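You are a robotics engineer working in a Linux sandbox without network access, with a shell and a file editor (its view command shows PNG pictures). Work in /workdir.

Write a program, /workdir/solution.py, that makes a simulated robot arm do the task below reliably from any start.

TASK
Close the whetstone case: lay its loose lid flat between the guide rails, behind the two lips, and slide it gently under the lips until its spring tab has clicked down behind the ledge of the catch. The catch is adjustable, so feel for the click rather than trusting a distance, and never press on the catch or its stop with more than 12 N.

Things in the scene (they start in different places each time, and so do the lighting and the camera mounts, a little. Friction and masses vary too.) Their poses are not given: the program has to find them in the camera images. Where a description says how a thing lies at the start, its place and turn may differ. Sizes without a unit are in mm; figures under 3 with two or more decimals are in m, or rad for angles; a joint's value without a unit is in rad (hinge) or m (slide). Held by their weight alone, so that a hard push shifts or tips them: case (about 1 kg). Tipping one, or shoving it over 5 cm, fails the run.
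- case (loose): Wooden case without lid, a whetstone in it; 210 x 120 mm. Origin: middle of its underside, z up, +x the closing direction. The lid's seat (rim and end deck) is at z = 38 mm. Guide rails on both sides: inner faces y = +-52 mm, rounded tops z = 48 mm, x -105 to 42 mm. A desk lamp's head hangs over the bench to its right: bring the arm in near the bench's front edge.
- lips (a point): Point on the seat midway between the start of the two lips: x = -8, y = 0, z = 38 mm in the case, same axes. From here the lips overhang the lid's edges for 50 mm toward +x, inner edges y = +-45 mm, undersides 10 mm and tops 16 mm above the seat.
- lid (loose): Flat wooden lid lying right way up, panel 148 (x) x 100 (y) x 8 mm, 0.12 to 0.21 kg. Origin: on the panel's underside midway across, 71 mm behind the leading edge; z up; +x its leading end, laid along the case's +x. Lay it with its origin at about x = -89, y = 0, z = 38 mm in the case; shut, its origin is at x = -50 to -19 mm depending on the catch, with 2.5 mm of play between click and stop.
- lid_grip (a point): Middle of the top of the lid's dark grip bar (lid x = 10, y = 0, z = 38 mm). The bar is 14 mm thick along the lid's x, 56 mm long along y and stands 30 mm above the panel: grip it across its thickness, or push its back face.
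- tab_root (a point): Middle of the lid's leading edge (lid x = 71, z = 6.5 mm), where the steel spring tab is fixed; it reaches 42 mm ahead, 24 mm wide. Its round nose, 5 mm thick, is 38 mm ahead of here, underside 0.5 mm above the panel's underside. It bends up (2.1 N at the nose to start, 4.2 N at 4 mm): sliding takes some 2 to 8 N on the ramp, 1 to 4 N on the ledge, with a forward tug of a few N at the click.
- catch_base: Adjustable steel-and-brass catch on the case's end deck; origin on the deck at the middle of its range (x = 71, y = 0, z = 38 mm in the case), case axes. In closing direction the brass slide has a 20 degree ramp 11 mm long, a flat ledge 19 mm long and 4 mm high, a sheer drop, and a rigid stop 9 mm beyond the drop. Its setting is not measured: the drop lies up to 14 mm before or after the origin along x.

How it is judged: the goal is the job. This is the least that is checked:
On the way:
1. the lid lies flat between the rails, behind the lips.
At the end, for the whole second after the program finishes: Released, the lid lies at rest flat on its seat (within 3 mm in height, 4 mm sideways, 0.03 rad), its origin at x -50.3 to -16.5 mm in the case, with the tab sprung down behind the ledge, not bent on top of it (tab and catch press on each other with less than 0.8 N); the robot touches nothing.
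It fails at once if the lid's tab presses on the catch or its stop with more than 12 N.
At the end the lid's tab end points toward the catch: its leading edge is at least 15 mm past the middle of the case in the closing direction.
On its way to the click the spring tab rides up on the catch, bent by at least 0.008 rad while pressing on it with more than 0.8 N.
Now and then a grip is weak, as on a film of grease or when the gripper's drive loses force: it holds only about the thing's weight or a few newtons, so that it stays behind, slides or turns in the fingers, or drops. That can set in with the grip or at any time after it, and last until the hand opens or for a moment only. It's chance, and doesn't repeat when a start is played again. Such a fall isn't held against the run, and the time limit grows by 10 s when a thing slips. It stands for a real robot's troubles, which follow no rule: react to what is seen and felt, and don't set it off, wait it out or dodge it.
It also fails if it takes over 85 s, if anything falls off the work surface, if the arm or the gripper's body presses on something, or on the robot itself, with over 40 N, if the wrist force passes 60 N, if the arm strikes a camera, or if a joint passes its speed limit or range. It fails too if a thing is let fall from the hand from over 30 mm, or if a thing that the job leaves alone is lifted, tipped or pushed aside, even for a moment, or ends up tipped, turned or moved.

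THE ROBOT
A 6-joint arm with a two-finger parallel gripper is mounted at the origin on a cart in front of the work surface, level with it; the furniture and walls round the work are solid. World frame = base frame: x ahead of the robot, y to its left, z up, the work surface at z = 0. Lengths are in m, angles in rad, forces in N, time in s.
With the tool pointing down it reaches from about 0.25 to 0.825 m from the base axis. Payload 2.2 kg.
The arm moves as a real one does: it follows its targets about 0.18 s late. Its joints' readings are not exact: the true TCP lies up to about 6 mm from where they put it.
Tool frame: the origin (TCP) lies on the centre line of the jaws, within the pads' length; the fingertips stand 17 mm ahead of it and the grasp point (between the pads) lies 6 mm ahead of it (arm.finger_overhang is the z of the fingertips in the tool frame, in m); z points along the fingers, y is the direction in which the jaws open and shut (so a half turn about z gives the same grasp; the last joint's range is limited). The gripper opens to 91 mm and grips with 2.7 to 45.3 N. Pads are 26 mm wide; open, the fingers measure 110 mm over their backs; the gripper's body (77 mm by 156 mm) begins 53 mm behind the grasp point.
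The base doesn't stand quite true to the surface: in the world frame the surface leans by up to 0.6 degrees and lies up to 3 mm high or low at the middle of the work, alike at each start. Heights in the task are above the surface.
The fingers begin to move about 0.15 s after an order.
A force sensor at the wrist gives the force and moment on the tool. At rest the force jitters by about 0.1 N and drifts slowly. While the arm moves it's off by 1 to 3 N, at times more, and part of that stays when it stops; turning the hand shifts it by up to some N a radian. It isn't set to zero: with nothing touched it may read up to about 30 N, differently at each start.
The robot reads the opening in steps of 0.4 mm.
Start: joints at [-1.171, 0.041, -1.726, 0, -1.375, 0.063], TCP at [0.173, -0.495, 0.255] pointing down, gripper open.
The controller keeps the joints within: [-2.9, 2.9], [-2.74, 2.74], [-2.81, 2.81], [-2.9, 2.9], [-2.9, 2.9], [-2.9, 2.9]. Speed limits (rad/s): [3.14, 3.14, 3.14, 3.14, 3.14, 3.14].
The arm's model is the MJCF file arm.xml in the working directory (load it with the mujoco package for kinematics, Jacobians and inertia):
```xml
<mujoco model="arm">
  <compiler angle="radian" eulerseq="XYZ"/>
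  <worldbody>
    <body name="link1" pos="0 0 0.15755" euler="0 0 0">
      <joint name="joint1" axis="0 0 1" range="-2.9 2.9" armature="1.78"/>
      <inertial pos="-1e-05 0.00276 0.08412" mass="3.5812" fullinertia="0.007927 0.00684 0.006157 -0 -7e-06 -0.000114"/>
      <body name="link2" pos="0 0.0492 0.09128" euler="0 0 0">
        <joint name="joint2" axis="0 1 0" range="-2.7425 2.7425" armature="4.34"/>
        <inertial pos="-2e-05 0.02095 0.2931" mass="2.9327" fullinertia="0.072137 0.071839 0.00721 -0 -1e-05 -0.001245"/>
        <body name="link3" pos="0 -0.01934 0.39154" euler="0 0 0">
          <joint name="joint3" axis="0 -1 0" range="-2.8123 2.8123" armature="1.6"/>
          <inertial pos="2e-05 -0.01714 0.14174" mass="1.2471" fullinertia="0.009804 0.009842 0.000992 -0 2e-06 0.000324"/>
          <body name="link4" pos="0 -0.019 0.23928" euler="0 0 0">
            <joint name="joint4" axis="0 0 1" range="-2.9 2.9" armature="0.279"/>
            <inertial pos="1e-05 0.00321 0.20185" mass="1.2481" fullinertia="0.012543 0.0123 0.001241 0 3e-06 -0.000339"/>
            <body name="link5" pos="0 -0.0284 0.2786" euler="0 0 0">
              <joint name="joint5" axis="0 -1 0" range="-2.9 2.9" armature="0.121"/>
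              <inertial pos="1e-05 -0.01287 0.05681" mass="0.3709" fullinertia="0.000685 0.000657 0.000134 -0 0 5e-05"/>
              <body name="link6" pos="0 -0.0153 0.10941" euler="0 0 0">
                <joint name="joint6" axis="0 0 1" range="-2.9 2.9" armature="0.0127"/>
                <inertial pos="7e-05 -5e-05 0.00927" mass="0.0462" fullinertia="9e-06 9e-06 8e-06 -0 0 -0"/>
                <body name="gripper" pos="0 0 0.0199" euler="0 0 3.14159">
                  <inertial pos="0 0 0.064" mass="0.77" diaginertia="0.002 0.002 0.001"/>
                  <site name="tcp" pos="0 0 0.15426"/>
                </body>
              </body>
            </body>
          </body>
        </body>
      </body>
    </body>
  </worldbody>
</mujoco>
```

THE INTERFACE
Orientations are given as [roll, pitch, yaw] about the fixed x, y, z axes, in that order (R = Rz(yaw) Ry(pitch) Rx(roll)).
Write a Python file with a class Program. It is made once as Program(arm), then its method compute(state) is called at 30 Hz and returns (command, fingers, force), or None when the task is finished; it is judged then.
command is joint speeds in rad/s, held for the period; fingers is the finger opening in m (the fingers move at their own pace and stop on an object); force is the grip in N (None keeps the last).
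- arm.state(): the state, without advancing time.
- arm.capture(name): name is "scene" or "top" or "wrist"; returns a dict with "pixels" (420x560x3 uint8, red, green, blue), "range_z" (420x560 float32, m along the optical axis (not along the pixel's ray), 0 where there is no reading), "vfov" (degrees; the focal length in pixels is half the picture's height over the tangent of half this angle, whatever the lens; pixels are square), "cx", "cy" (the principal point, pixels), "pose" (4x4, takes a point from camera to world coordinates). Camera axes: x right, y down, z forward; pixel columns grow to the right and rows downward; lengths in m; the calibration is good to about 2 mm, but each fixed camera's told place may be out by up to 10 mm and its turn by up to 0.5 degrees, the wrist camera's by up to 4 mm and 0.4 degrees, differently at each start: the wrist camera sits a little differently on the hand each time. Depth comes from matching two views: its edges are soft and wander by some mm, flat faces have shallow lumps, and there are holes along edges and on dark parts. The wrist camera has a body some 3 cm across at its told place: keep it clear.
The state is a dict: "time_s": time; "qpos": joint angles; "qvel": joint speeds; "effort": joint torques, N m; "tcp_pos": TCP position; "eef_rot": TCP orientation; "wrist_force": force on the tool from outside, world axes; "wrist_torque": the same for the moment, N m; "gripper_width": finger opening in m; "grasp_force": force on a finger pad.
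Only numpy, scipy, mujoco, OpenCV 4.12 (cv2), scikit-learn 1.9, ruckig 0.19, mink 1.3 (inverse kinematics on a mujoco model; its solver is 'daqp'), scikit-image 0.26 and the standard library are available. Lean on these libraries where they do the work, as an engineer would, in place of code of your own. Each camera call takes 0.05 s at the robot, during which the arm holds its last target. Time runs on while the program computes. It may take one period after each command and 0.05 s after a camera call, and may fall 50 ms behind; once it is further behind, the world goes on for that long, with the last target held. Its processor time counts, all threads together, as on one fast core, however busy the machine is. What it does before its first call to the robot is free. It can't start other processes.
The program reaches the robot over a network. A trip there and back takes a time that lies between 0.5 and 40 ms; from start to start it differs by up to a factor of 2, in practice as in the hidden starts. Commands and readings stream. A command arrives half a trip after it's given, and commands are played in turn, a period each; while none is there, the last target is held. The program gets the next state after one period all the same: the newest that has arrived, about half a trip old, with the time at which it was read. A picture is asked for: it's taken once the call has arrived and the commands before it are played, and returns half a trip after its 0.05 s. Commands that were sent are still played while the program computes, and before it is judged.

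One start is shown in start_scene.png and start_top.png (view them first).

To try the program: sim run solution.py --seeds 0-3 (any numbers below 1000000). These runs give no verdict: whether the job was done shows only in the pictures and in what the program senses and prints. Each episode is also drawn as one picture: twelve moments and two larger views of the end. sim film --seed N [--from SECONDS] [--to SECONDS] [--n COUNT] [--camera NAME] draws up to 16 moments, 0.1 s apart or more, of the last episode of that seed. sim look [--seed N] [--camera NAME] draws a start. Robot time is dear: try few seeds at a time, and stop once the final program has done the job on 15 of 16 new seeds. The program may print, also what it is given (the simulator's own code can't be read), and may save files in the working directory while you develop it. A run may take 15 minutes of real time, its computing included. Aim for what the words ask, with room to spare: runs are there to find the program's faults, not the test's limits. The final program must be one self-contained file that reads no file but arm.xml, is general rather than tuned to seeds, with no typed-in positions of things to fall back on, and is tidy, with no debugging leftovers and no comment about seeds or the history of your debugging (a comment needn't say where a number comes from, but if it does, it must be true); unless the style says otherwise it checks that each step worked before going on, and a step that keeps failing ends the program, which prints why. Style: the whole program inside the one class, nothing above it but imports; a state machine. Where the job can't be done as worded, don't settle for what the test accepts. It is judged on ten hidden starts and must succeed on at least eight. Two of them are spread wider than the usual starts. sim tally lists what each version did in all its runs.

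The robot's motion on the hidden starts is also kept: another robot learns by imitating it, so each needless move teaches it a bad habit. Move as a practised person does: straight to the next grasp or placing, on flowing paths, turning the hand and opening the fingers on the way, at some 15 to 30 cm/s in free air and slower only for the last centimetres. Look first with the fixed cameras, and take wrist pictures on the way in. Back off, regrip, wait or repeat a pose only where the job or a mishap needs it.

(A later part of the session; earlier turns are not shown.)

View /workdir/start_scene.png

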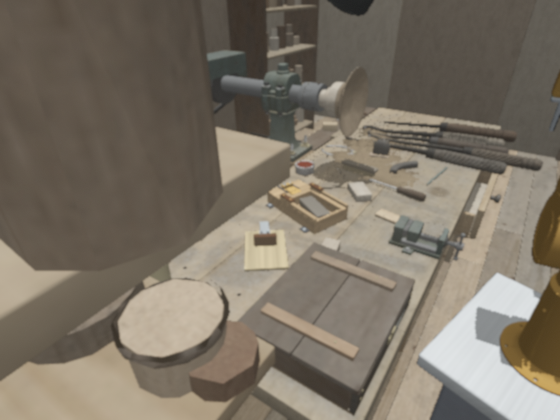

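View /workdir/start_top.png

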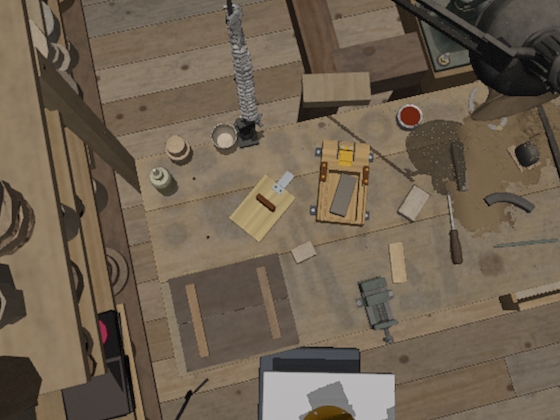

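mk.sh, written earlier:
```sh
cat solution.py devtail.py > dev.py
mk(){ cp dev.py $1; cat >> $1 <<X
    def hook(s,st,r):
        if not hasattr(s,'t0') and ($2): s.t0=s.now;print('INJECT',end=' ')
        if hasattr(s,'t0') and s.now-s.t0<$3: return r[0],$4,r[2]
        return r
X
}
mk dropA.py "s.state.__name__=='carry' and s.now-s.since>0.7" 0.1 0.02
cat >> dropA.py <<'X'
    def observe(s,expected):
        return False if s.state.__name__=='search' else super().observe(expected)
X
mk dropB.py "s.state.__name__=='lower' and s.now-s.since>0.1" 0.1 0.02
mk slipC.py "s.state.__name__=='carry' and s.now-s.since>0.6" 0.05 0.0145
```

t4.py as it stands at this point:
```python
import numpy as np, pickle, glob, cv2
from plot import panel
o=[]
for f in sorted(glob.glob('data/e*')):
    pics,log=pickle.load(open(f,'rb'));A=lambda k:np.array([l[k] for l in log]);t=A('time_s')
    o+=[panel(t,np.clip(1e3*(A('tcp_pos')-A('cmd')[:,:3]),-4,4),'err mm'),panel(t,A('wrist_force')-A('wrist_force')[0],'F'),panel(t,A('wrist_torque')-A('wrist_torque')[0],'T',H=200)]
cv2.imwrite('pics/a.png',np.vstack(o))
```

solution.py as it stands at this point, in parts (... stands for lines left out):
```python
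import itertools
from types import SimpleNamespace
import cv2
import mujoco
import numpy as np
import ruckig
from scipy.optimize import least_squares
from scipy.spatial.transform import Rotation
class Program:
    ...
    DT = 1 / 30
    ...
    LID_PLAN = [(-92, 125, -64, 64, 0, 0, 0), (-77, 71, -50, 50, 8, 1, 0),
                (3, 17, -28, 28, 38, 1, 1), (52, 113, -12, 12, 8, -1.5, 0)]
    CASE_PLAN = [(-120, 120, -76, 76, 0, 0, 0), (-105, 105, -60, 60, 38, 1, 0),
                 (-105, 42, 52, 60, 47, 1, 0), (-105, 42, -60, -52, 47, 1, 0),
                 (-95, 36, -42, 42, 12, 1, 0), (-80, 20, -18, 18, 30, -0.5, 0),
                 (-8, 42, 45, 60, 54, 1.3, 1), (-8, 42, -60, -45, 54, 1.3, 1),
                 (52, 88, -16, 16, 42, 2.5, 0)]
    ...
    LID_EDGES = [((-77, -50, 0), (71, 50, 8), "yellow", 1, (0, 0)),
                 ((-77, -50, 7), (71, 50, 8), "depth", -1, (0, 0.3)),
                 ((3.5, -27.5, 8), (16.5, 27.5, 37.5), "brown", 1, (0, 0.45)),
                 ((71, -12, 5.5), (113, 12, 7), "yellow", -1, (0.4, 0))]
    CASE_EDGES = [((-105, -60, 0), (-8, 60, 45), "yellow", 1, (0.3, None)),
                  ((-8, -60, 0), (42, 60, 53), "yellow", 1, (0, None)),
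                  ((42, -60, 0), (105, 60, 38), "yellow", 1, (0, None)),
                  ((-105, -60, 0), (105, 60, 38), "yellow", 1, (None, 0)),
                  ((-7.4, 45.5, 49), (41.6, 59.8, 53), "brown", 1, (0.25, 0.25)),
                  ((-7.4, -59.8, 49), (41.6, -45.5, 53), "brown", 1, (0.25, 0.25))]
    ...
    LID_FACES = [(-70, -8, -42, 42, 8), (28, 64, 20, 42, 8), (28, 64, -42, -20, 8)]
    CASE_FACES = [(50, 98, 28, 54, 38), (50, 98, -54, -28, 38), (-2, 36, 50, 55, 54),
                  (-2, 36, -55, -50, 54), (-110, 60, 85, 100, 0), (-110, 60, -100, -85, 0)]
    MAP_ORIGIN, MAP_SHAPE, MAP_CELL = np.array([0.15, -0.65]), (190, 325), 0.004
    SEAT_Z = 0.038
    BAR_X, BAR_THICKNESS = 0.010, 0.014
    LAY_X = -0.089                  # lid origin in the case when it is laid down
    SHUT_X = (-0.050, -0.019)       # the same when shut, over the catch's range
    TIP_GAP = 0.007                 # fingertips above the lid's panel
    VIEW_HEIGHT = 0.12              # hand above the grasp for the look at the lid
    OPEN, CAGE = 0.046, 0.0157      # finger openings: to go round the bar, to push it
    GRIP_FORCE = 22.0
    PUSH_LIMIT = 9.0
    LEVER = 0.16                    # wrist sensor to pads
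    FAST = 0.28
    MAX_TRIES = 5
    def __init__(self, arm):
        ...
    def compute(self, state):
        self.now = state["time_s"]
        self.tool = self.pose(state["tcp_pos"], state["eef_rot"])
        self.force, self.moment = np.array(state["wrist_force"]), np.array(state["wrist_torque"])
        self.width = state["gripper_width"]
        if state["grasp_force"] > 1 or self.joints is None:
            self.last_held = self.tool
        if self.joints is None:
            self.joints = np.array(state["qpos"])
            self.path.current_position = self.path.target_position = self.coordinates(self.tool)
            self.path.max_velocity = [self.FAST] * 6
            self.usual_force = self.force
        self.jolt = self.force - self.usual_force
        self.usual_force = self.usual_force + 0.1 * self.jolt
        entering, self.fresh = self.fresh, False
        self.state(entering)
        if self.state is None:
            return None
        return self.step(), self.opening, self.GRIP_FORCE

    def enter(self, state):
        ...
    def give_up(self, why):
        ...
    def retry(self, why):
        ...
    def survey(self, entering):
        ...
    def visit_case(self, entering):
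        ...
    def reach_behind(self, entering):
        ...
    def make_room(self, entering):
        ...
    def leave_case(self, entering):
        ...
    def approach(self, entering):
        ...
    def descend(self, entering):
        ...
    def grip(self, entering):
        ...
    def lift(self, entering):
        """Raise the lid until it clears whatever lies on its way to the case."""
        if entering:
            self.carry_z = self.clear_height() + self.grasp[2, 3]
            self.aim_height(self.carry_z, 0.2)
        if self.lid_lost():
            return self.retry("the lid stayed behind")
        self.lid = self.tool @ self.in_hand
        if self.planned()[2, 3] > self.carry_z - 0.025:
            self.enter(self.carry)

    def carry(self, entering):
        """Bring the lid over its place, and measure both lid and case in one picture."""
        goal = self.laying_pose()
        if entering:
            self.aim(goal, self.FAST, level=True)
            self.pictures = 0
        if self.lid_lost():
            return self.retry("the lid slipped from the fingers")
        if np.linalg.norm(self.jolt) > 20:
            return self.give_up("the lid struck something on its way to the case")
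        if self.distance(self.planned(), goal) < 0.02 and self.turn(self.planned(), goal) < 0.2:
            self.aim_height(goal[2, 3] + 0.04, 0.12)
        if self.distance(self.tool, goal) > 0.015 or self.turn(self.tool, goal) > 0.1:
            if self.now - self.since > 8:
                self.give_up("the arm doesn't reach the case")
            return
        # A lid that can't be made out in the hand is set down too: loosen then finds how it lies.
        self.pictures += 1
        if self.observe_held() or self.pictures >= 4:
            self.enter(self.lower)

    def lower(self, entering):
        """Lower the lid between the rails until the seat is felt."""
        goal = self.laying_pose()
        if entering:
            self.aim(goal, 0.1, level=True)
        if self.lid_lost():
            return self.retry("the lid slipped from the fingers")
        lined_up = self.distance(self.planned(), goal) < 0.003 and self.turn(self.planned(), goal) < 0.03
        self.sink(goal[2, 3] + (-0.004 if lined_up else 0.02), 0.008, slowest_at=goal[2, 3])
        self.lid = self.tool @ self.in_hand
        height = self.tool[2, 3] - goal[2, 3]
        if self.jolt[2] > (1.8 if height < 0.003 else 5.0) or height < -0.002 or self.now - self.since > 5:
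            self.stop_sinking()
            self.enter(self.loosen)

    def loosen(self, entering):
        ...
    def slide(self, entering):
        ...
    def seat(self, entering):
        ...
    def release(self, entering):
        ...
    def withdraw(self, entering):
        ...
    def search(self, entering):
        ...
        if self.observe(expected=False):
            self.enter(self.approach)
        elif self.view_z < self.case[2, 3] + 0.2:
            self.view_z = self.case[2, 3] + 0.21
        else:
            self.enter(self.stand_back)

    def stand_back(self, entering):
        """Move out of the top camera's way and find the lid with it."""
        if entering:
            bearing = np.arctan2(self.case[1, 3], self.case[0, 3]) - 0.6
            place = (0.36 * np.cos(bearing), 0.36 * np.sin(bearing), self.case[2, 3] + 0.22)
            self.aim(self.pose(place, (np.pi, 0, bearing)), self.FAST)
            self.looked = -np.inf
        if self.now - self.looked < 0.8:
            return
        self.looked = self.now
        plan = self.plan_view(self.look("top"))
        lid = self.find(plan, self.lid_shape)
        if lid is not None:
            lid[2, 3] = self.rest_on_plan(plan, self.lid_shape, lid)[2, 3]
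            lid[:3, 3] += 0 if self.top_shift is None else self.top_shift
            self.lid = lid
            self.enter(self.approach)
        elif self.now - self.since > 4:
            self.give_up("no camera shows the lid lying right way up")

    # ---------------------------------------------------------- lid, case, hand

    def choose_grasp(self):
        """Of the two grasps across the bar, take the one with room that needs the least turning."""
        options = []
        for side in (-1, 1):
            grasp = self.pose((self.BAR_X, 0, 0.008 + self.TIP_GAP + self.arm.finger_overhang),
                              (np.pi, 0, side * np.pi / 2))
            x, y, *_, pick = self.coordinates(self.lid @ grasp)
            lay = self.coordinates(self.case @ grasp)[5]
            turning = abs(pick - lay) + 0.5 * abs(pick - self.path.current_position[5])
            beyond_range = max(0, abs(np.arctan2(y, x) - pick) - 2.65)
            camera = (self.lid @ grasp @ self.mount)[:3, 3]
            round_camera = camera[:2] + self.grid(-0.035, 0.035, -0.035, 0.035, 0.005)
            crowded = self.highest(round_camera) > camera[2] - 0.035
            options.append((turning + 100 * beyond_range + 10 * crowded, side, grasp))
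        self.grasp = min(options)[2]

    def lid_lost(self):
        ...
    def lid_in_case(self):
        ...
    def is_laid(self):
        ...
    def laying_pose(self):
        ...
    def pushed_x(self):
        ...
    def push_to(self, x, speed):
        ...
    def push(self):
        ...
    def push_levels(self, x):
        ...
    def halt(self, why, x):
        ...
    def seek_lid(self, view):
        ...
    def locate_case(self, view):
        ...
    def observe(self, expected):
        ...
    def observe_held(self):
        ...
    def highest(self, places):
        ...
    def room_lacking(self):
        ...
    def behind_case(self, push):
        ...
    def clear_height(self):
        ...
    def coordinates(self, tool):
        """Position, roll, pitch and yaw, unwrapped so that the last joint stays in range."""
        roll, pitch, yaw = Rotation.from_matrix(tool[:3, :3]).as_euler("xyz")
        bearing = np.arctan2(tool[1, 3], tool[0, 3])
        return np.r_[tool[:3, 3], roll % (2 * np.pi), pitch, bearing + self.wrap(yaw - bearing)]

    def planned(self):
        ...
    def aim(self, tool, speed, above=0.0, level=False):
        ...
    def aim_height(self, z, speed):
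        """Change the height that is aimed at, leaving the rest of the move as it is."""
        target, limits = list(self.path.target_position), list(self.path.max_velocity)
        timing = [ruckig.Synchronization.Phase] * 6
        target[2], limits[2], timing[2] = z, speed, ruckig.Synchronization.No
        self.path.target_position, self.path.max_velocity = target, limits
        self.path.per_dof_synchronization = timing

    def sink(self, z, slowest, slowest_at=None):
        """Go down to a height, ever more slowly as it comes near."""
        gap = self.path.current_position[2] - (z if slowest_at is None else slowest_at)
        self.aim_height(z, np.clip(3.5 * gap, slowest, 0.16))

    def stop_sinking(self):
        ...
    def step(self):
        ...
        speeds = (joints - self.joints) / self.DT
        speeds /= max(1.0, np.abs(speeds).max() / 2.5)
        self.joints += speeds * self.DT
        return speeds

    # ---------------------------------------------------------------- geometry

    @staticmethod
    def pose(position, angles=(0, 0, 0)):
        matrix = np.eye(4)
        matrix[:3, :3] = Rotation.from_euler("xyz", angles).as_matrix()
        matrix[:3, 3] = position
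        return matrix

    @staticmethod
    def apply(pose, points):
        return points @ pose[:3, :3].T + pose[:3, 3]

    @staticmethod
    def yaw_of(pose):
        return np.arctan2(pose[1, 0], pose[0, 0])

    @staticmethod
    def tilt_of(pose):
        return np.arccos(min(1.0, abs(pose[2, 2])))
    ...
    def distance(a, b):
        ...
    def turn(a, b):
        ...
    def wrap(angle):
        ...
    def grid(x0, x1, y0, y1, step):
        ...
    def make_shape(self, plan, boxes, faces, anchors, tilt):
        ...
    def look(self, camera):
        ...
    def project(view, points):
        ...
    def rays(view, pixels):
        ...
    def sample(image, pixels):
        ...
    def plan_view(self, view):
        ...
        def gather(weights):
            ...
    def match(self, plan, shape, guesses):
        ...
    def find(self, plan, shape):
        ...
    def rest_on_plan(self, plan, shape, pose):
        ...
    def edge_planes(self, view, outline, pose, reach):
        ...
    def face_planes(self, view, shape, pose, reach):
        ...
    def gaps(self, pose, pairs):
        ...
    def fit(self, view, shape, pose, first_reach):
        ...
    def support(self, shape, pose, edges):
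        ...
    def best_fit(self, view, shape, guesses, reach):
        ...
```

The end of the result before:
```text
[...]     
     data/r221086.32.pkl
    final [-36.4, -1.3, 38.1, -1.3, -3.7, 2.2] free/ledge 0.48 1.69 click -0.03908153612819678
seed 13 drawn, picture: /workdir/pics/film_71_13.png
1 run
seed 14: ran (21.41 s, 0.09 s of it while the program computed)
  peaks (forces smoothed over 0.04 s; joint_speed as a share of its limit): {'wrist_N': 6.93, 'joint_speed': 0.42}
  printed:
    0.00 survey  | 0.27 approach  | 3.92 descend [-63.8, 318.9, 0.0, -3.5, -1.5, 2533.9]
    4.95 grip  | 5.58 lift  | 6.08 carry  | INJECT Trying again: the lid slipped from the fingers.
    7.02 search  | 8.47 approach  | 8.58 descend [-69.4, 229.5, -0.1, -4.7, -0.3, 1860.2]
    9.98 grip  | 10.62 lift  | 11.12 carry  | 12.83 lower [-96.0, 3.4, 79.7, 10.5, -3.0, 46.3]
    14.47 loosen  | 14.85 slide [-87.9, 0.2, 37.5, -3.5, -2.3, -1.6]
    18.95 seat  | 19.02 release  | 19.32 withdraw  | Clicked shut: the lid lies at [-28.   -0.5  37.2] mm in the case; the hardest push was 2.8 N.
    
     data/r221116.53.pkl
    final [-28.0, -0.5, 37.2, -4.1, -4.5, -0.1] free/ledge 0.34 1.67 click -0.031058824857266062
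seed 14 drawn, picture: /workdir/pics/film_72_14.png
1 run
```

```bash
cd /workdir; python - <<'E'
s=open('solution.py').read()
def rep(a,b):
    global s
    assert s.count(a)==1,a
    s=s.replace(a,b)
def between(a,b,new):
    global s
    i=s.index(a);j=s.index(b,i) if b else len(s)
    s=s[:i]+new+s[j:]
rep('''        self.width = state["gripper_width"]
        if state["grasp_force"] > 1 or self.joints is None:''','''        self.width, self.pads_touch = state["gripper_width"], state["grasp_force"] > 0.3
        if self.pads_touch or self.joints is None:''')
between('''        if self.lid_lost():
            return self.retry("the lid slipped from the fingers")
        lined_up''','        if self.jolt[2]','''        if self.lid_lost():
            self.stop_sinking()
            return self.retry("the lid slipped from the fingers")
        self.lid = self.tool @ self.in_hand
        height = self.tool[2, 3] - goal[2, 3]
        lined_up = self.distance(self.planned(), goal) < 0.003 and self.turn(self.planned(), goal) < 0.03
        if self.pads_touch or height < 0.024:
            self.sink(goal[2, 3] + (-0.004 if lined_up else 0.02), 0.008, 0.07, slowest_at=goal[2, 3])
        else:
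            self.stop_sinking()     # empty fingers would come down on the fallen lid's bar
''')
rep("def sink(self, z, slowest, slowest_at=None)","def sink(self, z, slowest, fastest=0.16, slowest_at=None)")
rep("slowest, 0.16))","slowest, fastest))")
between("    def stand_back","    # ---------------------------------------------------------- lid, case",'''    def stand_back(self, entering):
        """Move out of the top camera's way and find the lid with it."""
        bearing = self.bearing(self.case) - 0.6
        goal = self.pose((0.36 * np.cos(bearing), 0.36 * np.sin(bearing), self.case[2, 3] + 0.22),
                         (np.pi, 0, bearing))
        if entering:
            self.aim(goal, self.FAST)
        if self.distance(self.tool, goal) > 0.05 and self.now - self.since < 4:
            return
        plan = self.plan_view(self.look("top"))
        lid = self.find(plan, self.lid_shape)
        if lid is None:
            return self.give_up("no camera shows the lid lying right way up")
        lid[2, 3] = self.rest_on_plan(plan, self.lid_shape, lid)[2, 3]
        lid[:3, 3] += 0 if self.top_shift is None else self.top_shift
        self.lid = lid
        self.enter(self.approach)

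''')
rep("bearing = np.arctan2(tool[1, 3], tool[0, 3])","bearing = self.bearing(tool)")
rep('''            x, y, *_, pick = self.coordinates(self.lid @ grasp)
            lay = self.coordinates(self.case @ grasp)[5]
''','''            pick, lay = self.coordinates(self.lid @ grasp)[5], self.coordinates(self.case @ grasp)[5]
''')
rep("abs(np.arctan2(y, x) - pick)","abs(self.bearing(self.lid @ grasp) - pick)")
rep('''    @staticmethod
    def tilt_of''','''    @staticmethod
    def bearing(pose):
        return np.arctan2(pose[1, 3], pose[0, 3])

    @staticmethod
    def tilt_of''')
open('solution.py','w').write(s)
E
bash mk.sh; sim run dropB.py --seeds 13;  sim run dropA.py --seeds 12; sed -n 300,500p solution.py
```

```text
seed 13: ran (16.61 s, 0.07 s of it while the program computed)
  peaks (forces smoothed over 0.04 s; joint_speed as a share of its limit): {'wrist_N': 3.38, 'joint_speed': 0.38}
  printed:
    0.00 survey  | 0.25 approach  | 3.73 descend [-131.4, 254.5, 0.0, -7.8, 2.9, 1498.7]
    4.70 grip  | 5.33 lift  | 5.83 carry  | INJECT 7.38 lower [-88.8, 7.2, 80.6, 7.2, -1.9, 13.4]
    Trying again: the lid slipped from the fingers.
    7.88 search  | 8.53 approach  | 8.64 descend [-91.1, -2.3, 38.0, -0.3, -2.2, 4.8]
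    9.68 loosen  | 10.32 slide [-90.6, -1.6, 37.2, -8.0, -0.7, 2.5]
    14.18 seat  | 14.22 release  | 14.52 withdraw  | Clicked shut: the lid lies at [-36.4   0.4  38. ] mm in the case; the hardest push was 3.0 N.
    
     data/r221168.51.pkl
    final [-36.4, 0.4, 38.0, 1.5, -2.2, 1.8] free/ledge 0.46 1.62 click -0.03857034829779842
seed 13 drawn, picture: /workdir/pics/film_73_13.png
1 run
seed 12: ran (25.01 s, 0.07 s of it while the program computed)
  peaks (forces smoothed over 0.04 s; joint_speed as a share of its limit): {'wrist_N': 8.24, 'joint_speed': 0.44}
  printed:
    0.00 survey  | 0.23 approach  | 3.84 descend [-84.3, 296.7, 0.0, -2.1, -2.0, 2627.2]
    4.78 grip  | 5.41 lift  | 5.94 carry  | INJECT Trying again: the lid slipped from the fingers.
    7.08 search  | 9.04 stand_back  | 11.18 approach  | 13.40 descend [-80.0, 197.3, 0.3, -3.4, -1.8, 1814.7]
    14.27 grip  | 14.90 lift  | 15.40 carry  | 17.07 lower [-94.9, 9.3, 79.3, 7.6, 0.5, 27.9]
    18.81 loosen  | 19.18 slide [-87.6, 0.1, 37.7, -2.4, -1.0, -1.2]
    22.58 seat  | 22.62 release  | 22.92 withdraw  | Clicked shut: the lid lies at [-41.7   0.5  38. ] mm in the case; the hardest push was 3.1 N.
    
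     data/r221198.55.pkl
    final [-41.7, 0.5, 38.0, -1.2, -3.0, 2.5] free/ledge 0.45 1.78 click -0.04431961490558349
seed 12 drawn, picture: /workdir/pics/film_74_12.png
1 run
            self.ramp_x = min(self.ramp_x, x)
        # The drop comes 20 to 30 mm after the ramp is first felt; slow down well before it.
        near_drop = x > min(self.ramp_x + 0.011, self.SHUT_X[1] - 0.022)
        self.push_to(self.SHUT_X[1] + 0.006, 0.008 if near_drop else 0.022)
        if not self.felt or x > self.felt[-1][0]:
            self.felt.append((x, push))
        self.free, self.ledge = self.push_levels(x)
        on_ledge = x > self.SHUT_X[0] - 0.007 and self.ledge > self.free + 0.35
        if on_ledge and push < 0.6 * self.ledge:
            self.click_x = x
            self.enter(self.seat)
        elif on_ledge and push > 1.5 * self.ledge + 1.5:
            self.halt("the stop was felt without a click", x)
        elif max(push, (self.rest_force - self.force) @ self.case[:3, 0]) > self.PUSH_LIMIT:
            self.halt("the lid jams", x)
        elif x > self.SHUT_X[1] + 0.003 or self.now - self.since > 15:
            self.halt("no click was felt", x)

    def seat(self, entering):
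        """Stop short of the stop, and feel that the lid has run ahead of the finger."""
        if entering:
            self.push_to(self.click_x + 0.0012, 0.008)
        if self.push() < self.free + 0.2 * (self.ledge - self.free):
            self.enter(self.release)
        elif self.now - self.since > 0.5 or self.push() > self.ledge:
            self.enter(self.slide)

    def release(self, entering):
        """Open the fingers clear of the bar."""
        if entering:
            self.opening = 0.034
        if self.width > self.CAGE + 0.004 or self.now - self.since > 1.5:
            self.enter(self.withdraw)

    def withdraw(self, entering):
        """Rise clear of the lid and check that it has stayed shut."""
        if entering:
            self.lid = self.case @ self.pose((self.click_x + 0.002, 0, self.SEAT_Z))
            self.aim_height(self.tool[2, 3] + 0.06, 0.2)
        if self.tool[2, 3] < self.path.target_position[2] - 0.008 and self.now - self.since < 2:
            return
        if self.fault:
            return self.give_up(self.fault)
        if not self.observe(expected=True):
            return self.give_up("the click was felt, but the camera doesn't confirm the lid's place")
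        # A tab that is still on the ledge holds the lid's leading edge up against the lips.
        lid = self.lid_in_case()
        if not self.is_laid() or lid[0, 3] < self.click_x - 0.003 or lid[2, 0] > 0.01:
            return self.give_up("the click was felt, but the lid doesn't lie flat where it clicked")
        print(f"Clicked shut: the lid lies at {np.round(1000 * lid[:3, 3], 1)} mm in the case; "
              f"the hardest push was {max(push for _, push in self.felt):.1f} N.")
        self.state = None

    def search(self, entering):
        """Open the hand, rise and look where the lid has come to lie."""
        if entering:
            self.opening, self.looked = self.OPEN, self.now + 0.15
            self.click_x, self.case_measured = None, False
            self.at_bar = not self.lid_lost()
            self.view_z = max(self.tool[2, 3] + 0.04 * self.at_bar, self.case[2, 3] + 0.15)
            upright = self.pose(self.last_held[:3, 3], (np.pi, 0, self.yaw_of(self.tool)))
            self.aim(self.tool if self.at_bar else upright, 0.2, level=True)
        if self.at_bar and self.width < 0.025 and self.now - self.since < 1:
            return
        self.aim_height(self.view_z, 0.2)
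        in_place = np.linalg.norm(self.tool[:3, 3] - self.path.target_position[:3]) < 0.03
        if self.now - self.looked < 0.35 or not in_place and self.now - self.since < 3:
            return
        self.looked = self.now
        if self.observe(expected=False):
            self.enter(self.approach)
        elif self.view_z < self.case[2, 3] + 0.2:
            self.view_z = self.case[2, 3] + 0.21
        else:
            self.enter(self.stand_back)

    def stand_back(self, entering):
        """Move out of the top camera's way and find the lid with it."""
        bearing = self.bearing(self.case) - 0.6
        goal = self.pose((0.36 * np.cos(bearing), 0.36 * np.sin(bearing), self.case[2, 3] + 0.22),
                         (np.pi, 0, bearing))
        if entering:
            self.aim(goal, self.FAST)
        if self.distance(self.tool, goal) > 0.05 and self.now - self.since < 4:
            return
        plan = self.plan_view(self.look("top"))
        lid = self.find(plan, self.lid_shape)
        if lid is None:
            return self.give_up("no camera shows the lid lying right way up")
        lid[2, 3] = self.rest_on_plan(plan, self.lid_shape, lid)[2, 3]
        lid[:3, 3] += 0 if self.top_shift is None else self.top_shift
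        self.lid = lid
        self.enter(self.approach)

    # ---------------------------------------------------------- lid, case, hand

    def choose_grasp(self):
        """Of the two grasps across the bar, take the one with room that needs the least turning."""
        options = []
        for side in (-1, 1):
            grasp = self.pose((self.BAR_X, 0, 0.008 + self.TIP_GAP + self.arm.finger_overhang),
                              (np.pi, 0, side * np.pi / 2))
            pick, lay = self.coordinates(self.lid @ grasp)[5], self.coordinates(self.case @ grasp)[5]
            turning = abs(pick - lay) + 0.5 * abs(pick - self.path.current_position[5])
            beyond_range = max(0, abs(self.bearing(self.lid @ grasp) - pick) - 2.65)
            camera = (self.lid @ grasp @ self.mount)[:3, 3]
            round_camera = camera[:2] + self.grid(-0.035, 0.035, -0.035, 0.035, 0.005)
            crowded = self.highest(round_camera) > camera[2] - 0.035
            options.append((turning + 100 * beyond_range + 10 * crowded, side, grasp))
        self.grasp = min(options)[2]

    def lid_lost(self):
        return self.width < self.BAR_THICKNESS - 0.004

    def lid_in_case(self):
        return np.linalg.inv(self.case) @ self.lid

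    def is_laid(self):
        """Whether the lid lies flat on its seat between the rails, tab first."""
        lid = self.lid_in_case()
        return (-0.11 < lid[0, 3] < 0 and abs(lid[1, 3]) < 0.005 and abs(lid[2, 3] - self.SEAT_Z) < 0.003
                and self.tilt_of(lid) < 0.04 and abs(self.yaw_of(lid)) < 0.07)

    def laying_pose(self):
        return self.case @ self.pose((self.LAY_X, 0, self.SEAT_Z)) @ np.linalg.inv(self.in_hand)

    def pushed_x(self):
        """Where the lid's origin is along the case when the rear finger bears on the bar."""
        play = (self.width - self.BAR_THICKNESS) / 2
        return (self.tool[:3, 3] - self.case[:3, 3]) @ self.case[:3, 0] - self.grasp[0, 3] - play

    def push_to(self, x, speed):
        play = (self.width - self.BAR_THICKNESS) / 2
        self.aim(self.case @ self.pose((x + play, 0, self.SEAT_Z)) @ self.grasp, speed)

    def push(self):
        """Force on the bar, from the wrist's moment, which is far less noisy than its force."""
        return (self.moment - self.rest_moment) @ self.case[:3, 1] / self.LEVER

    def push_levels(self, x):
        """The push of free sliding, and the push that has lasted over more than the ramp's length."""
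        places, pushes = np.array(self.felt).T
        earlier = np.interp(np.linspace(places[0] + 0.003, x - 0.015, 40), places, pushes)
        lately = np.interp(np.linspace(x - 0.015, x - 0.002, 40), places, pushes)
        # A near catch leaves hardly any free sliding to measure, hence the cap.
        return min(np.percentile(earlier, 10), 0.75), np.percentile(lately, 10)

    def halt(self, why, x):
        """Take the push off at once, then let go and end."""
        self.fault, self.click_x = why, x
        self.push_to(x - 0.003, 0.1)
        self.enter(self.release)

    def seek_lid(self, view):
        """The lid's pose, anywhere in a wrist picture."""
        plan = self.plan_view(view)
        guess = self.find(plan, self.lid_shape)
        if guess is None:
            return None
        return self.best_fit(view, self.lid_shape, [self.rest_on_plan(plan, self.lid_shape, guess)], 0.006)

    def locate_case(self, view):
        """The case's pose in a wrist picture, near where it is expected."""
        if self.case_measured:
            return self.best_fit(view, self.case_shape, [self.case], 0.004)
        for y in (0, 0.014, -0.014):
            guesses = [self.case @ self.pose((x, y, 0)) for x in (-0.013, 0, 0.013)]
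            case = self.best_fit(view, self.case_shape, guesses, 0.01)
            if case is not None:
                self.case_measured = True
                return case
        return None

    def observe(self, expected):
        """Measure the lid with the wrist camera, and the case too if the lid lies on it."""
        view = self.look("wrist")
        lid = self.best_fit(view, self.lid_shape, [self.lid], 0.005) if expected else None
        if lid is None:
            lid = self.seek_lid(view)
        if lid is None:
            return False
        if self.top_shift is None:
            # The top camera's mounting error moves the case as it moved the lid.
            self.top_shift = lid[:3, 3] - self.lid[:3, 3]
            self.case[:3, 3] += self.top_shift
        self.lid = lid
        if self.distance(self.lid, self.case) < 0.13:
            case = self.locate_case(view)
            self.case = self.case if case is None else case
        return True

    def observe_held(self):
        """Measure the lid in the hand and the case in one picture, so that camera errors cancel."""
        view = self.look("wrist")
        tool = view.pose @ np.linalg.inv(self.mount)
        self.lid = tool @ self.in_hand
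        lid = self.best_fit(view, self.lid_shape, [self.lid], 0.006)
        if lid is None:
            slips = [self.lid @ self.pose((0, 0, -drop), (roll, 0, 0))
                     for drop in (0.005, 0.015) for roll in (-0.2, 0, 0.2)]
            lid = self.best_fit(view, self.lid_shape, slips, 0.01)
```

```bash
cd /workdir; sim run solution.py --seeds 2000-2007
```

```text
seed 2000: ran (16.59 s, 0.11 s of it while the program computed)
  peaks (forces smoothed over 0.04 s; joint_speed as a share of its limit): {'wrist_N': 3.14, 'joint_speed': 0.62}
  printed:
    Clicked shut: the lid lies at [-28.3  -0.4  38. ] mm in the case; the hardest push was 2.8 N.
seed 2001: ran (15.65 s, 0.13 s of it while the program computed)
  peaks (forces smoothed over 0.04 s; joint_speed as a share of its limit): {'wrist_N': 6.24, 'joint_speed': 0.34}
  printed:
    Clicked shut: the lid lies at [-34.8   0.2  38.1] mm in the case; the hardest push was 2.6 N.
seed 2002: ran (16.08 s, 0.13 s of it while the program computed)
  peaks (forces smoothed over 0.04 s; joint_speed as a share of its limit): {'wrist_N': 4.37, 'joint_speed': 0.66}
  printed:
    Clicked shut: the lid lies at [-36.9  -1.   38. ] mm in the case; the hardest push was 2.6 N.
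seed 2003: ran (14.84 s, 0.1 s of it while the program computed)
  peaks (forces smoothed over 0.04 s; joint_speed as a share of its limit): {'wrist_N': 6.07, 'joint_speed': 0.55}
  printed:
    Clicked shut: the lid lies at [-43.4   0.4  38.2] mm in the case; the hardest push was 3.2 N.
seed 2004: ran (19.79 s, 0.06 s of it while the program computed)
  peaks (forces smoothed over 0.04 s; joint_speed as a share of its limit): {'wrist_N': 5.1, 'joint_speed': 0.67}
  printed:
    Clicked shut: the lid lies at [-44.2   0.9  38.1] mm in the case; the hardest push was 3.3 N.
seed 2005: ran (16.56 s, 0.11 s of it while the program computed)
  peaks (forces smoothed over 0.04 s; joint_speed as a share of its limit): {'wrist_N': 7.2, 'joint_speed': 0.31}
  printed:
    Clicked shut: the lid lies at [-30.5   0.2  38. ] mm in the case; the hardest push was 3.0 N.
seed 2006: ran (19.14 s, 0.11 s of it while the program computed)
  peaks (forces smoothed over 0.04 s; joint_speed as a share of its limit): {'wrist_N': 3.19, 'joint_speed': 0.22}
  printed:
    Trying again: the lid slipped from the fingers.
    Clicked shut: the lid lies at [-25.1   0.5  38. ] mm in the case; the hardest push was 2.5 N.
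seed 2007: ran (16.98 s, 0.11 s of it while the program computed)
  peaks (forces smoothed over 0.04 s; joint_speed as a share of its limit): {'wrist_N': 5.86, 'joint_speed': 0.42}
  printed:
    Clicked shut: the lid lies at [-24.1  -0.   38. ] mm in the case; the hardest push was 2.9 N.
seed 2000 drawn, picture: /workdir/pics/film_82_2000.png
seed 2001 drawn, picture: /workdir/pics/film_82_2001.png
seed 2002 drawn, picture: /workdir/pics/film_82_2002.png
seed 2003 drawn, picture: /workdir/pics/film_82_2003.png
seed 2004 drawn, picture: /workdir/pics/film_82_2004.png
seed 2005 drawn, picture: /workdir/pics/film_82_2005.png
seed 2006 drawn, picture: /workdir/pics/film_82_2006.png
seed 2007 drawn, picture: /workdir/pics/film_82_2007.png
8 run
```

```bash
cd /workdir; sim run solution.py --seeds 2008-2015; python - <<'E'
import cv2,glob,numpy as np
fs=[sorted(glob.glob(f'pics/film_*_{s}.png'))[-1] for s in range(2000,2016)]
o=[]
for s,f in zip(range(2000,2016),fs):
    im=cv2.resize(cv2.imread(f)[675:,:600],(480,360));cv2.putText(im,str(s),(400,25),0,.7,(0,0,255),2);o.append(im)
cv2.imwrite('pics/a.png',np.vstack([np.hstack(o[i:i+4]) for i in range(0,16,4)]))
E
```

View /workdir/pics/a.png

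View /workdir/pics/film_82_2004.png

```text
seed 2008: ran (16.1 s, 0.12 s of it while the program computed)
  peaks (forces smoothed over 0.04 s; joint_speed as a share of its limit): {'wrist_N': 6.05, 'joint_speed': 0.41}
  printed:
    Clicked shut: the lid lies at [-25.1   0.7  38.2] mm in the case; the hardest push was 3.1 N.
seed 2009: ran (17.71 s, 0.12 s of it while the program computed)
  peaks (forces smoothed over 0.04 s; joint_speed as a share of its limit): {'wrist_N': 6.86, 'joint_speed': 0.4}
  printed:
    Clicked shut: the lid lies at [-25.7   0.2  38.1] mm in the case; the hardest push was 2.9 N.
seed 2010: ran (16.17 s, 0.11 s of it while the program computed)
  peaks (forces smoothed over 0.04 s; joint_speed as a share of its limit): {'wrist_N': 6.73, 'joint_speed': 0.25}
  printed:
    Clicked shut: the lid lies at [-25.8   0.4  38. ] mm in the case; the hardest push was 2.7 N.
seed 2011: ran (14.54 s, 0.13 s of it while the program computed)
  peaks (forces smoothed over 0.04 s; joint_speed as a share of its limit): {'wrist_N': 4.38, 'joint_speed': 0.46}
  printed:
    Clicked shut: the lid lies at [-43.6   0.5  37.9] mm in the case; the hardest push was 2.7 N.
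seed 2012: ran (15.63 s, 0.05 s of it while the program computed)
  peaks (forces smoothed over 0.04 s; joint_speed as a share of its limit): {'wrist_N': 6.68, 'joint_speed': 0.7}
  printed:
    Clicked shut: the lid lies at [-44.3   0.1  37.8] mm in the case; the hardest push was 3.1 N.
seed 2013: ran (16.19 s, 0.08 s of it while the program computed)
  peaks (forces smoothed over 0.04 s; joint_speed as a share of its limit): {'wrist_N': 5.4, 'joint_speed': 0.51}
  printed:
    Clicked shut: the lid lies at [-32.5  -0.9  38. ] mm in the case; the hardest push was 3.2 N.
seed 2014: ran (15.35 s, 0.11 s of it while the program computed)
  peaks (forces smoothed over 0.04 s; joint_speed as a share of its limit): {'wrist_N': 5.54, 'joint_speed': 0.24}
  printed:
    Clicked shut: the lid lies at [-45.3  -0.   37.8] mm in the case; the hardest push was 3.3 N.
seed 2015: ran (15.51 s, 0.08 s of it while the program computed)
  peaks (forces smoothed over 0.04 s; joint_speed as a share of its limit): {'wrist_N': 9.9, 'joint_speed': 0.66}
  printed:
    Clicked shut: the lid lies at [-37.6   1.3  38. ] mm in the case; the hardest push was 3.0 N.
seed 2008 drawn, picture: /workdir/pics/film_90_2008.png
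seed 2009 drawn, picture: /workdir/pics/film_90_2009.png
seed 2010 drawn, picture: /workdir/pics/film_90_2010.png
seed 2011 drawn, picture: /workdir/pics/film_90_2011.png
seed 2012 drawn, picture: /workdir/pics/film_90_2012.png
seed 2013 drawn, picture: /workdir/pics/film_90_2013.png
seed 2014 drawn, picture: /workdir/pics/film_90_2014.png
seed 2015 drawn, picture: /workdir/pics/film_90_2015.png
8 run
```

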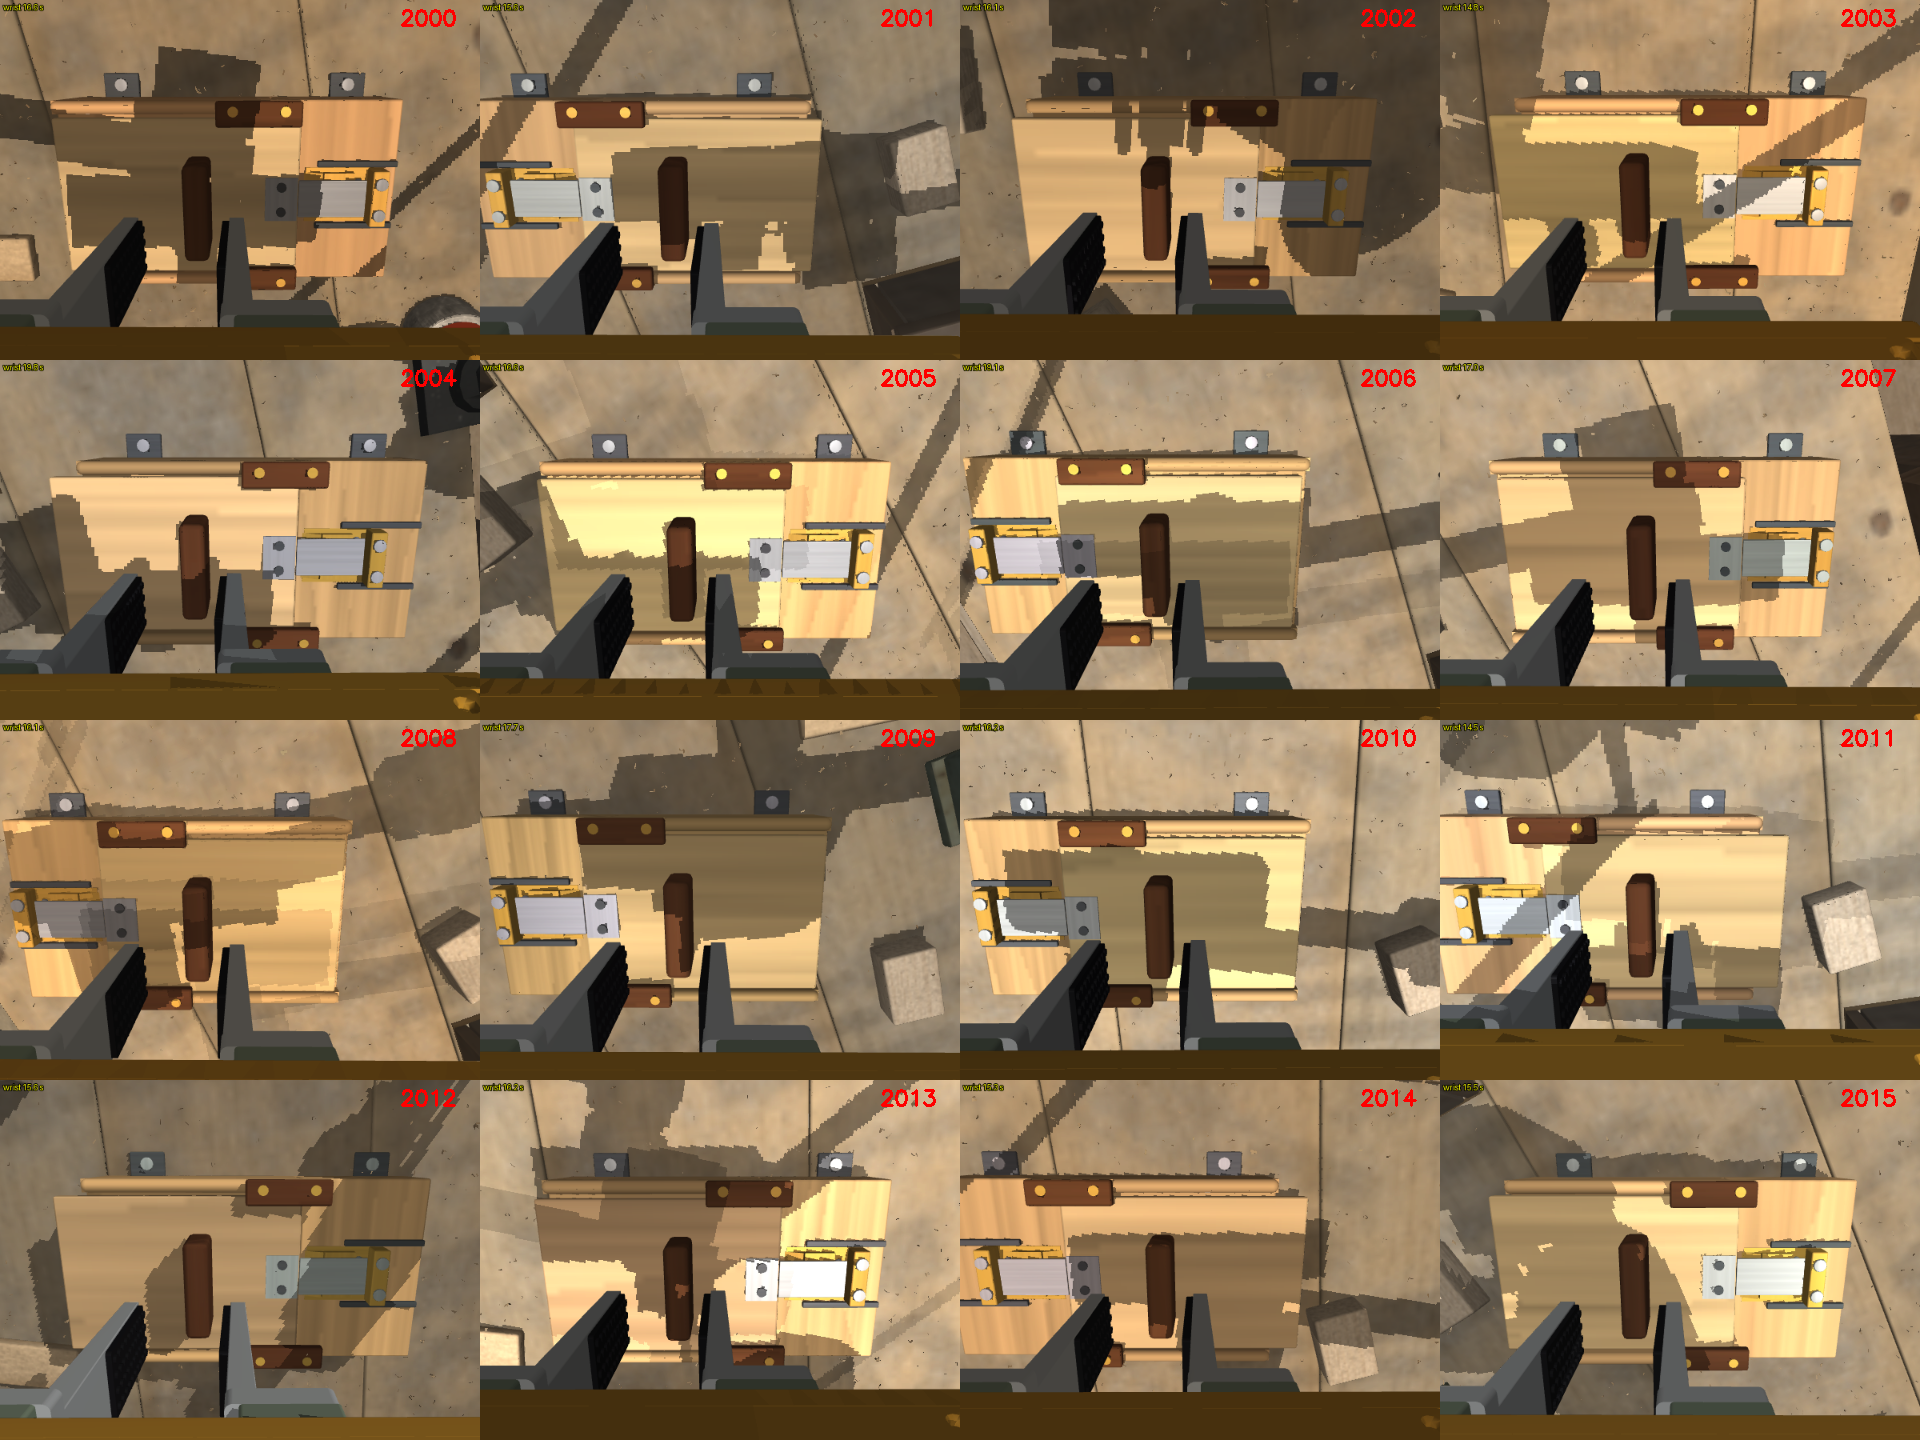

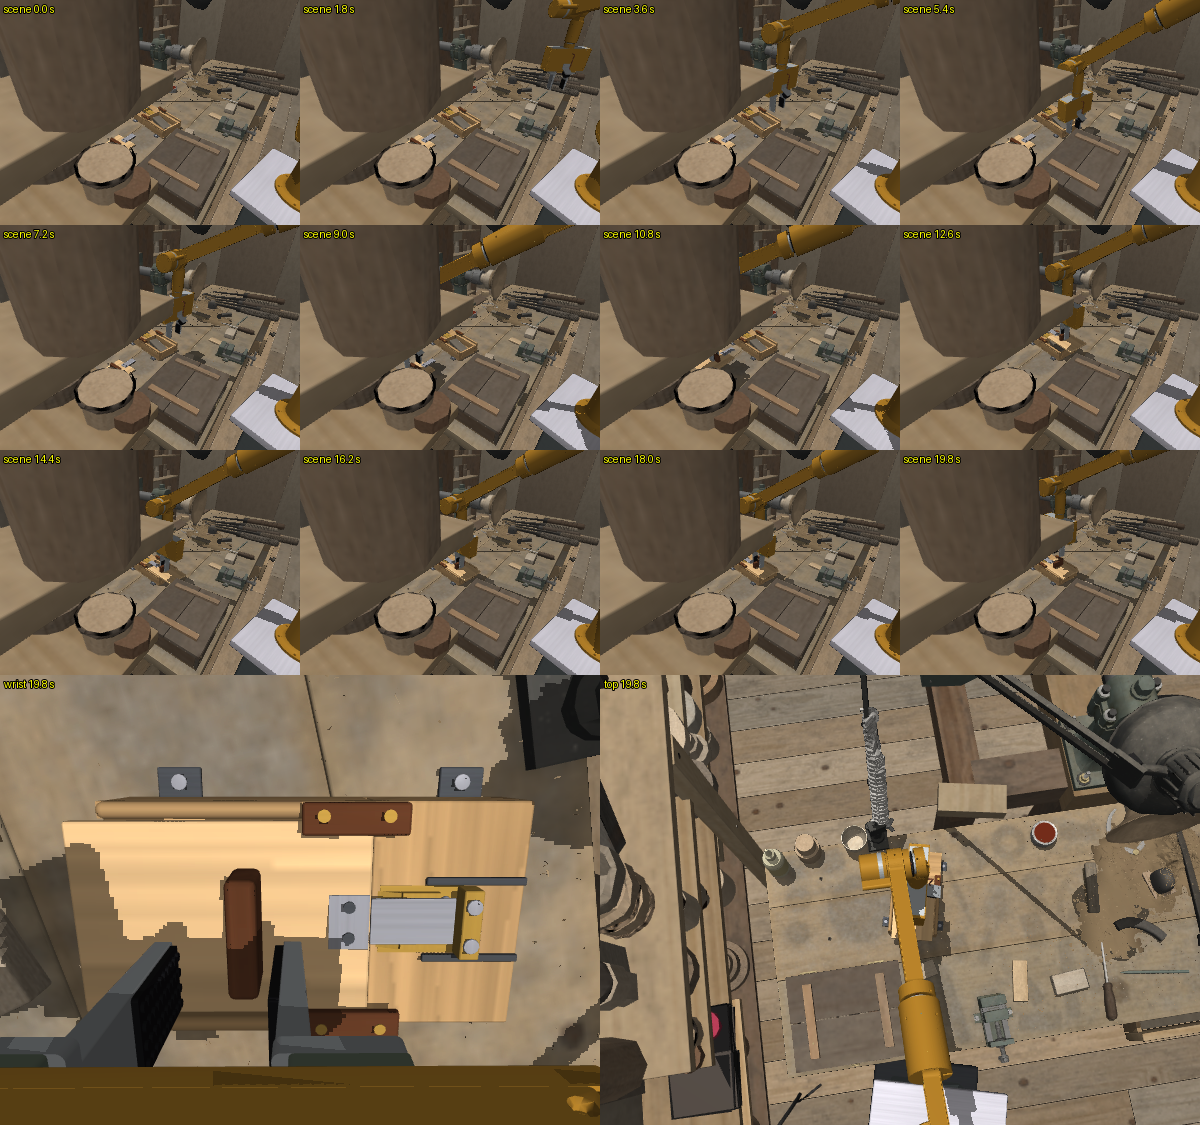

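```bash
cd /workdir; sim tally solution.py | tail -25; mkdir -p dev; mv t[0-9]*.py dev.py devtail.py drop?.py slipC.py explore.py grab.py percept_only.py plot.py viz.py mk.sh seeds.txt data dev/; rm -rf __pycache__; grep -nE "dbg|seed|pickle|open\(" solution.py; grep -nE "^[a-zA-Z]" solution.py; wc -l solution.py; ls
```

```text
versions 1-5: 58 runs
version 6, dev.py: 3 runs, on seeds 4,6-7; peak wrist force 8 N, highest fall 0 mm, largest shift of a thing to be left alone 0 mm
version 7, dev.py: 3 runs, on seeds 4,119,131; peak wrist force 8 N, highest fall 0 mm, largest shift of a thing to be left alone 0 mm
version 8, dev.py: 1 runs, on seeds 4; peak wrist force 6 N, highest fall 0 mm, largest shift of a thing to be left alone 18 mm
version 9, dropA.py: 1 runs, on seeds 8; peak wrist force 5 N, highest fall 48 mm, largest shift of a thing to be left alone 0 mm
version 10, dropB.py: 2 runs, on seeds 9-10; peak wrist force 9 N, highest fall 37 mm, largest shift of a thing to be left alone 0 mm
version 11, slipC.py: 1 runs, on seeds 11; peak wrist force 5 N, highest fall 0 mm, largest shift of a thing to be left alone 0 mm
version 12, dropA.py: 1 runs, on seeds 12; peak wrist force 8 N, highest fall 54 mm, largest shift of a thing to be left alone 0 mm
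version 13, dropB.py: 1 runs, on seeds 13; peak wrist force 58 N, highest fall 23 mm, largest shift of a thing to be left alone 0 mm
version 14, slipC.py: 1 runs, on seeds 14; peak wrist force 7 N, highest fall 53 mm, largest shift of a thing to be left alone 0 mm
version 15, dropB.py: 1 runs, on seeds 13; peak wrist force 3 N, highest fall 23 mm, largest shift of a thing to be left alone 0 mm
version 16, dropA.py: 1 runs, on seeds 12; peak wrist force 8 N, highest fall 54 mm, largest shift of a thing to be left alone 0 mm
version 17, solution.py as it stands: 16 runs, on seeds 2000-2015; peak wrist force 10 N, highest fall 0 mm, largest shift of a thing to be left alone 23 mm
1:import itertools
2:from types import SimpleNamespace
4:import cv2
5:import mujoco
6:import numpy as np
7:import ruckig
8:from scipy.optimize import least_squares
9:from scipy.spatial.transform import Rotation
12:class Program:
853 solution.py
arm.xml
dev
pics
solution.py
start_scene.png
start_top.png
```

```bash
cd /workdir; sim film --seed 2004 --camera top --from 0 --to 9.5 --n 4; sim tally | head -12; ls -t pics | head -2
```

```text
picture: /workdir/pics/part_0_2004.png
versions 1-5: 58 runs
version 6, dev.py: 3 runs, on seeds 4,6-7; peak wrist force 8 N, highest fall 0 mm, largest shift of a thing to be left alone 0 mm
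version 7, dev.py: 3 runs, on seeds 4,119,131; peak wrist force 8 N, highest fall 0 mm, largest shift of a thing to be left alone 0 mm
version 8, dev.py: 1 runs, on seeds 4; peak wrist force 6 N, highest fall 0 mm, largest shift of a thing to be left alone 18 mm
version 9, dropA.py: 1 runs, on seeds 8; peak wrist force 5 N, highest fall 48 mm, largest shift of a thing to be left alone 0 mm
version 10, dropB.py: 2 runs, on seeds 9-10; peak wrist force 9 N, highest fall 37 mm, largest shift of a thing to be left alone 0 mm
version 11, slipC.py: 1 runs, on seeds 11; peak wrist force 5 N, highest fall 0 mm, largest shift of a thing to be left alone 0 mm
version 12, dropA.py: 1 runs, on seeds 12; peak wrist force 8 N, highest fall 54 mm, largest shift of a thing to be left alone 0 mm
version 13, dropB.py: 1 runs, on seeds 13; peak wrist force 58 N, highest fall 23 mm, largest shift of a thing to be left alone 0 mm
version 14, slipC.py: 1 runs, on seeds 14; peak wrist force 7 N, highest fall 53 mm, largest shift of a thing to be left alone 0 mm
version 15, dropB.py: 1 runs, on seeds 13; peak wrist force 3 N, highest fall 23 mm, largest shift of a thing to be left alone 0 mm
version 16, dropA.py: 1 runs, on seeds 12; peak wrist force 8 N, highest fall 54 mm, largest shift of a thing to be left alone 0 mm
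part_0_2004.png
a.png
```

View /workdir/pics/part_0_2004.png

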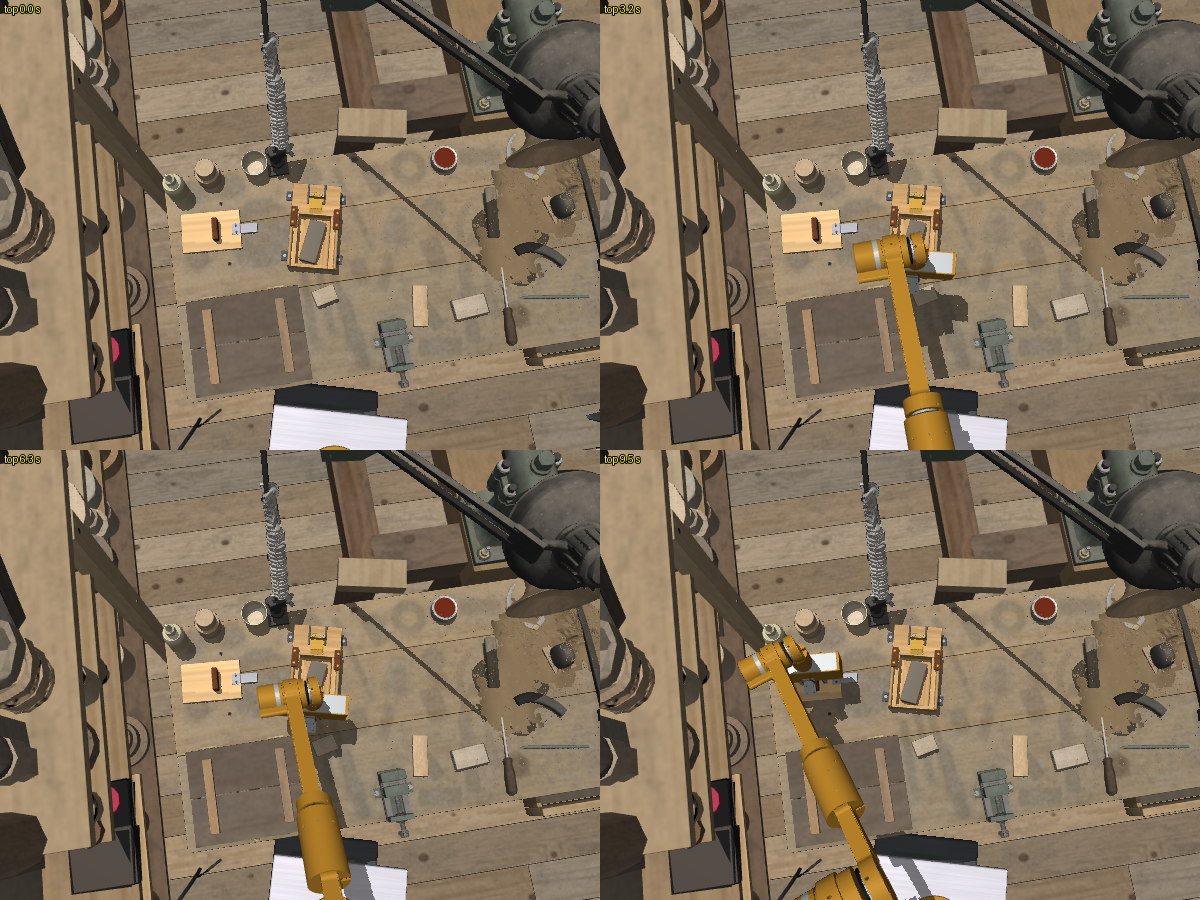

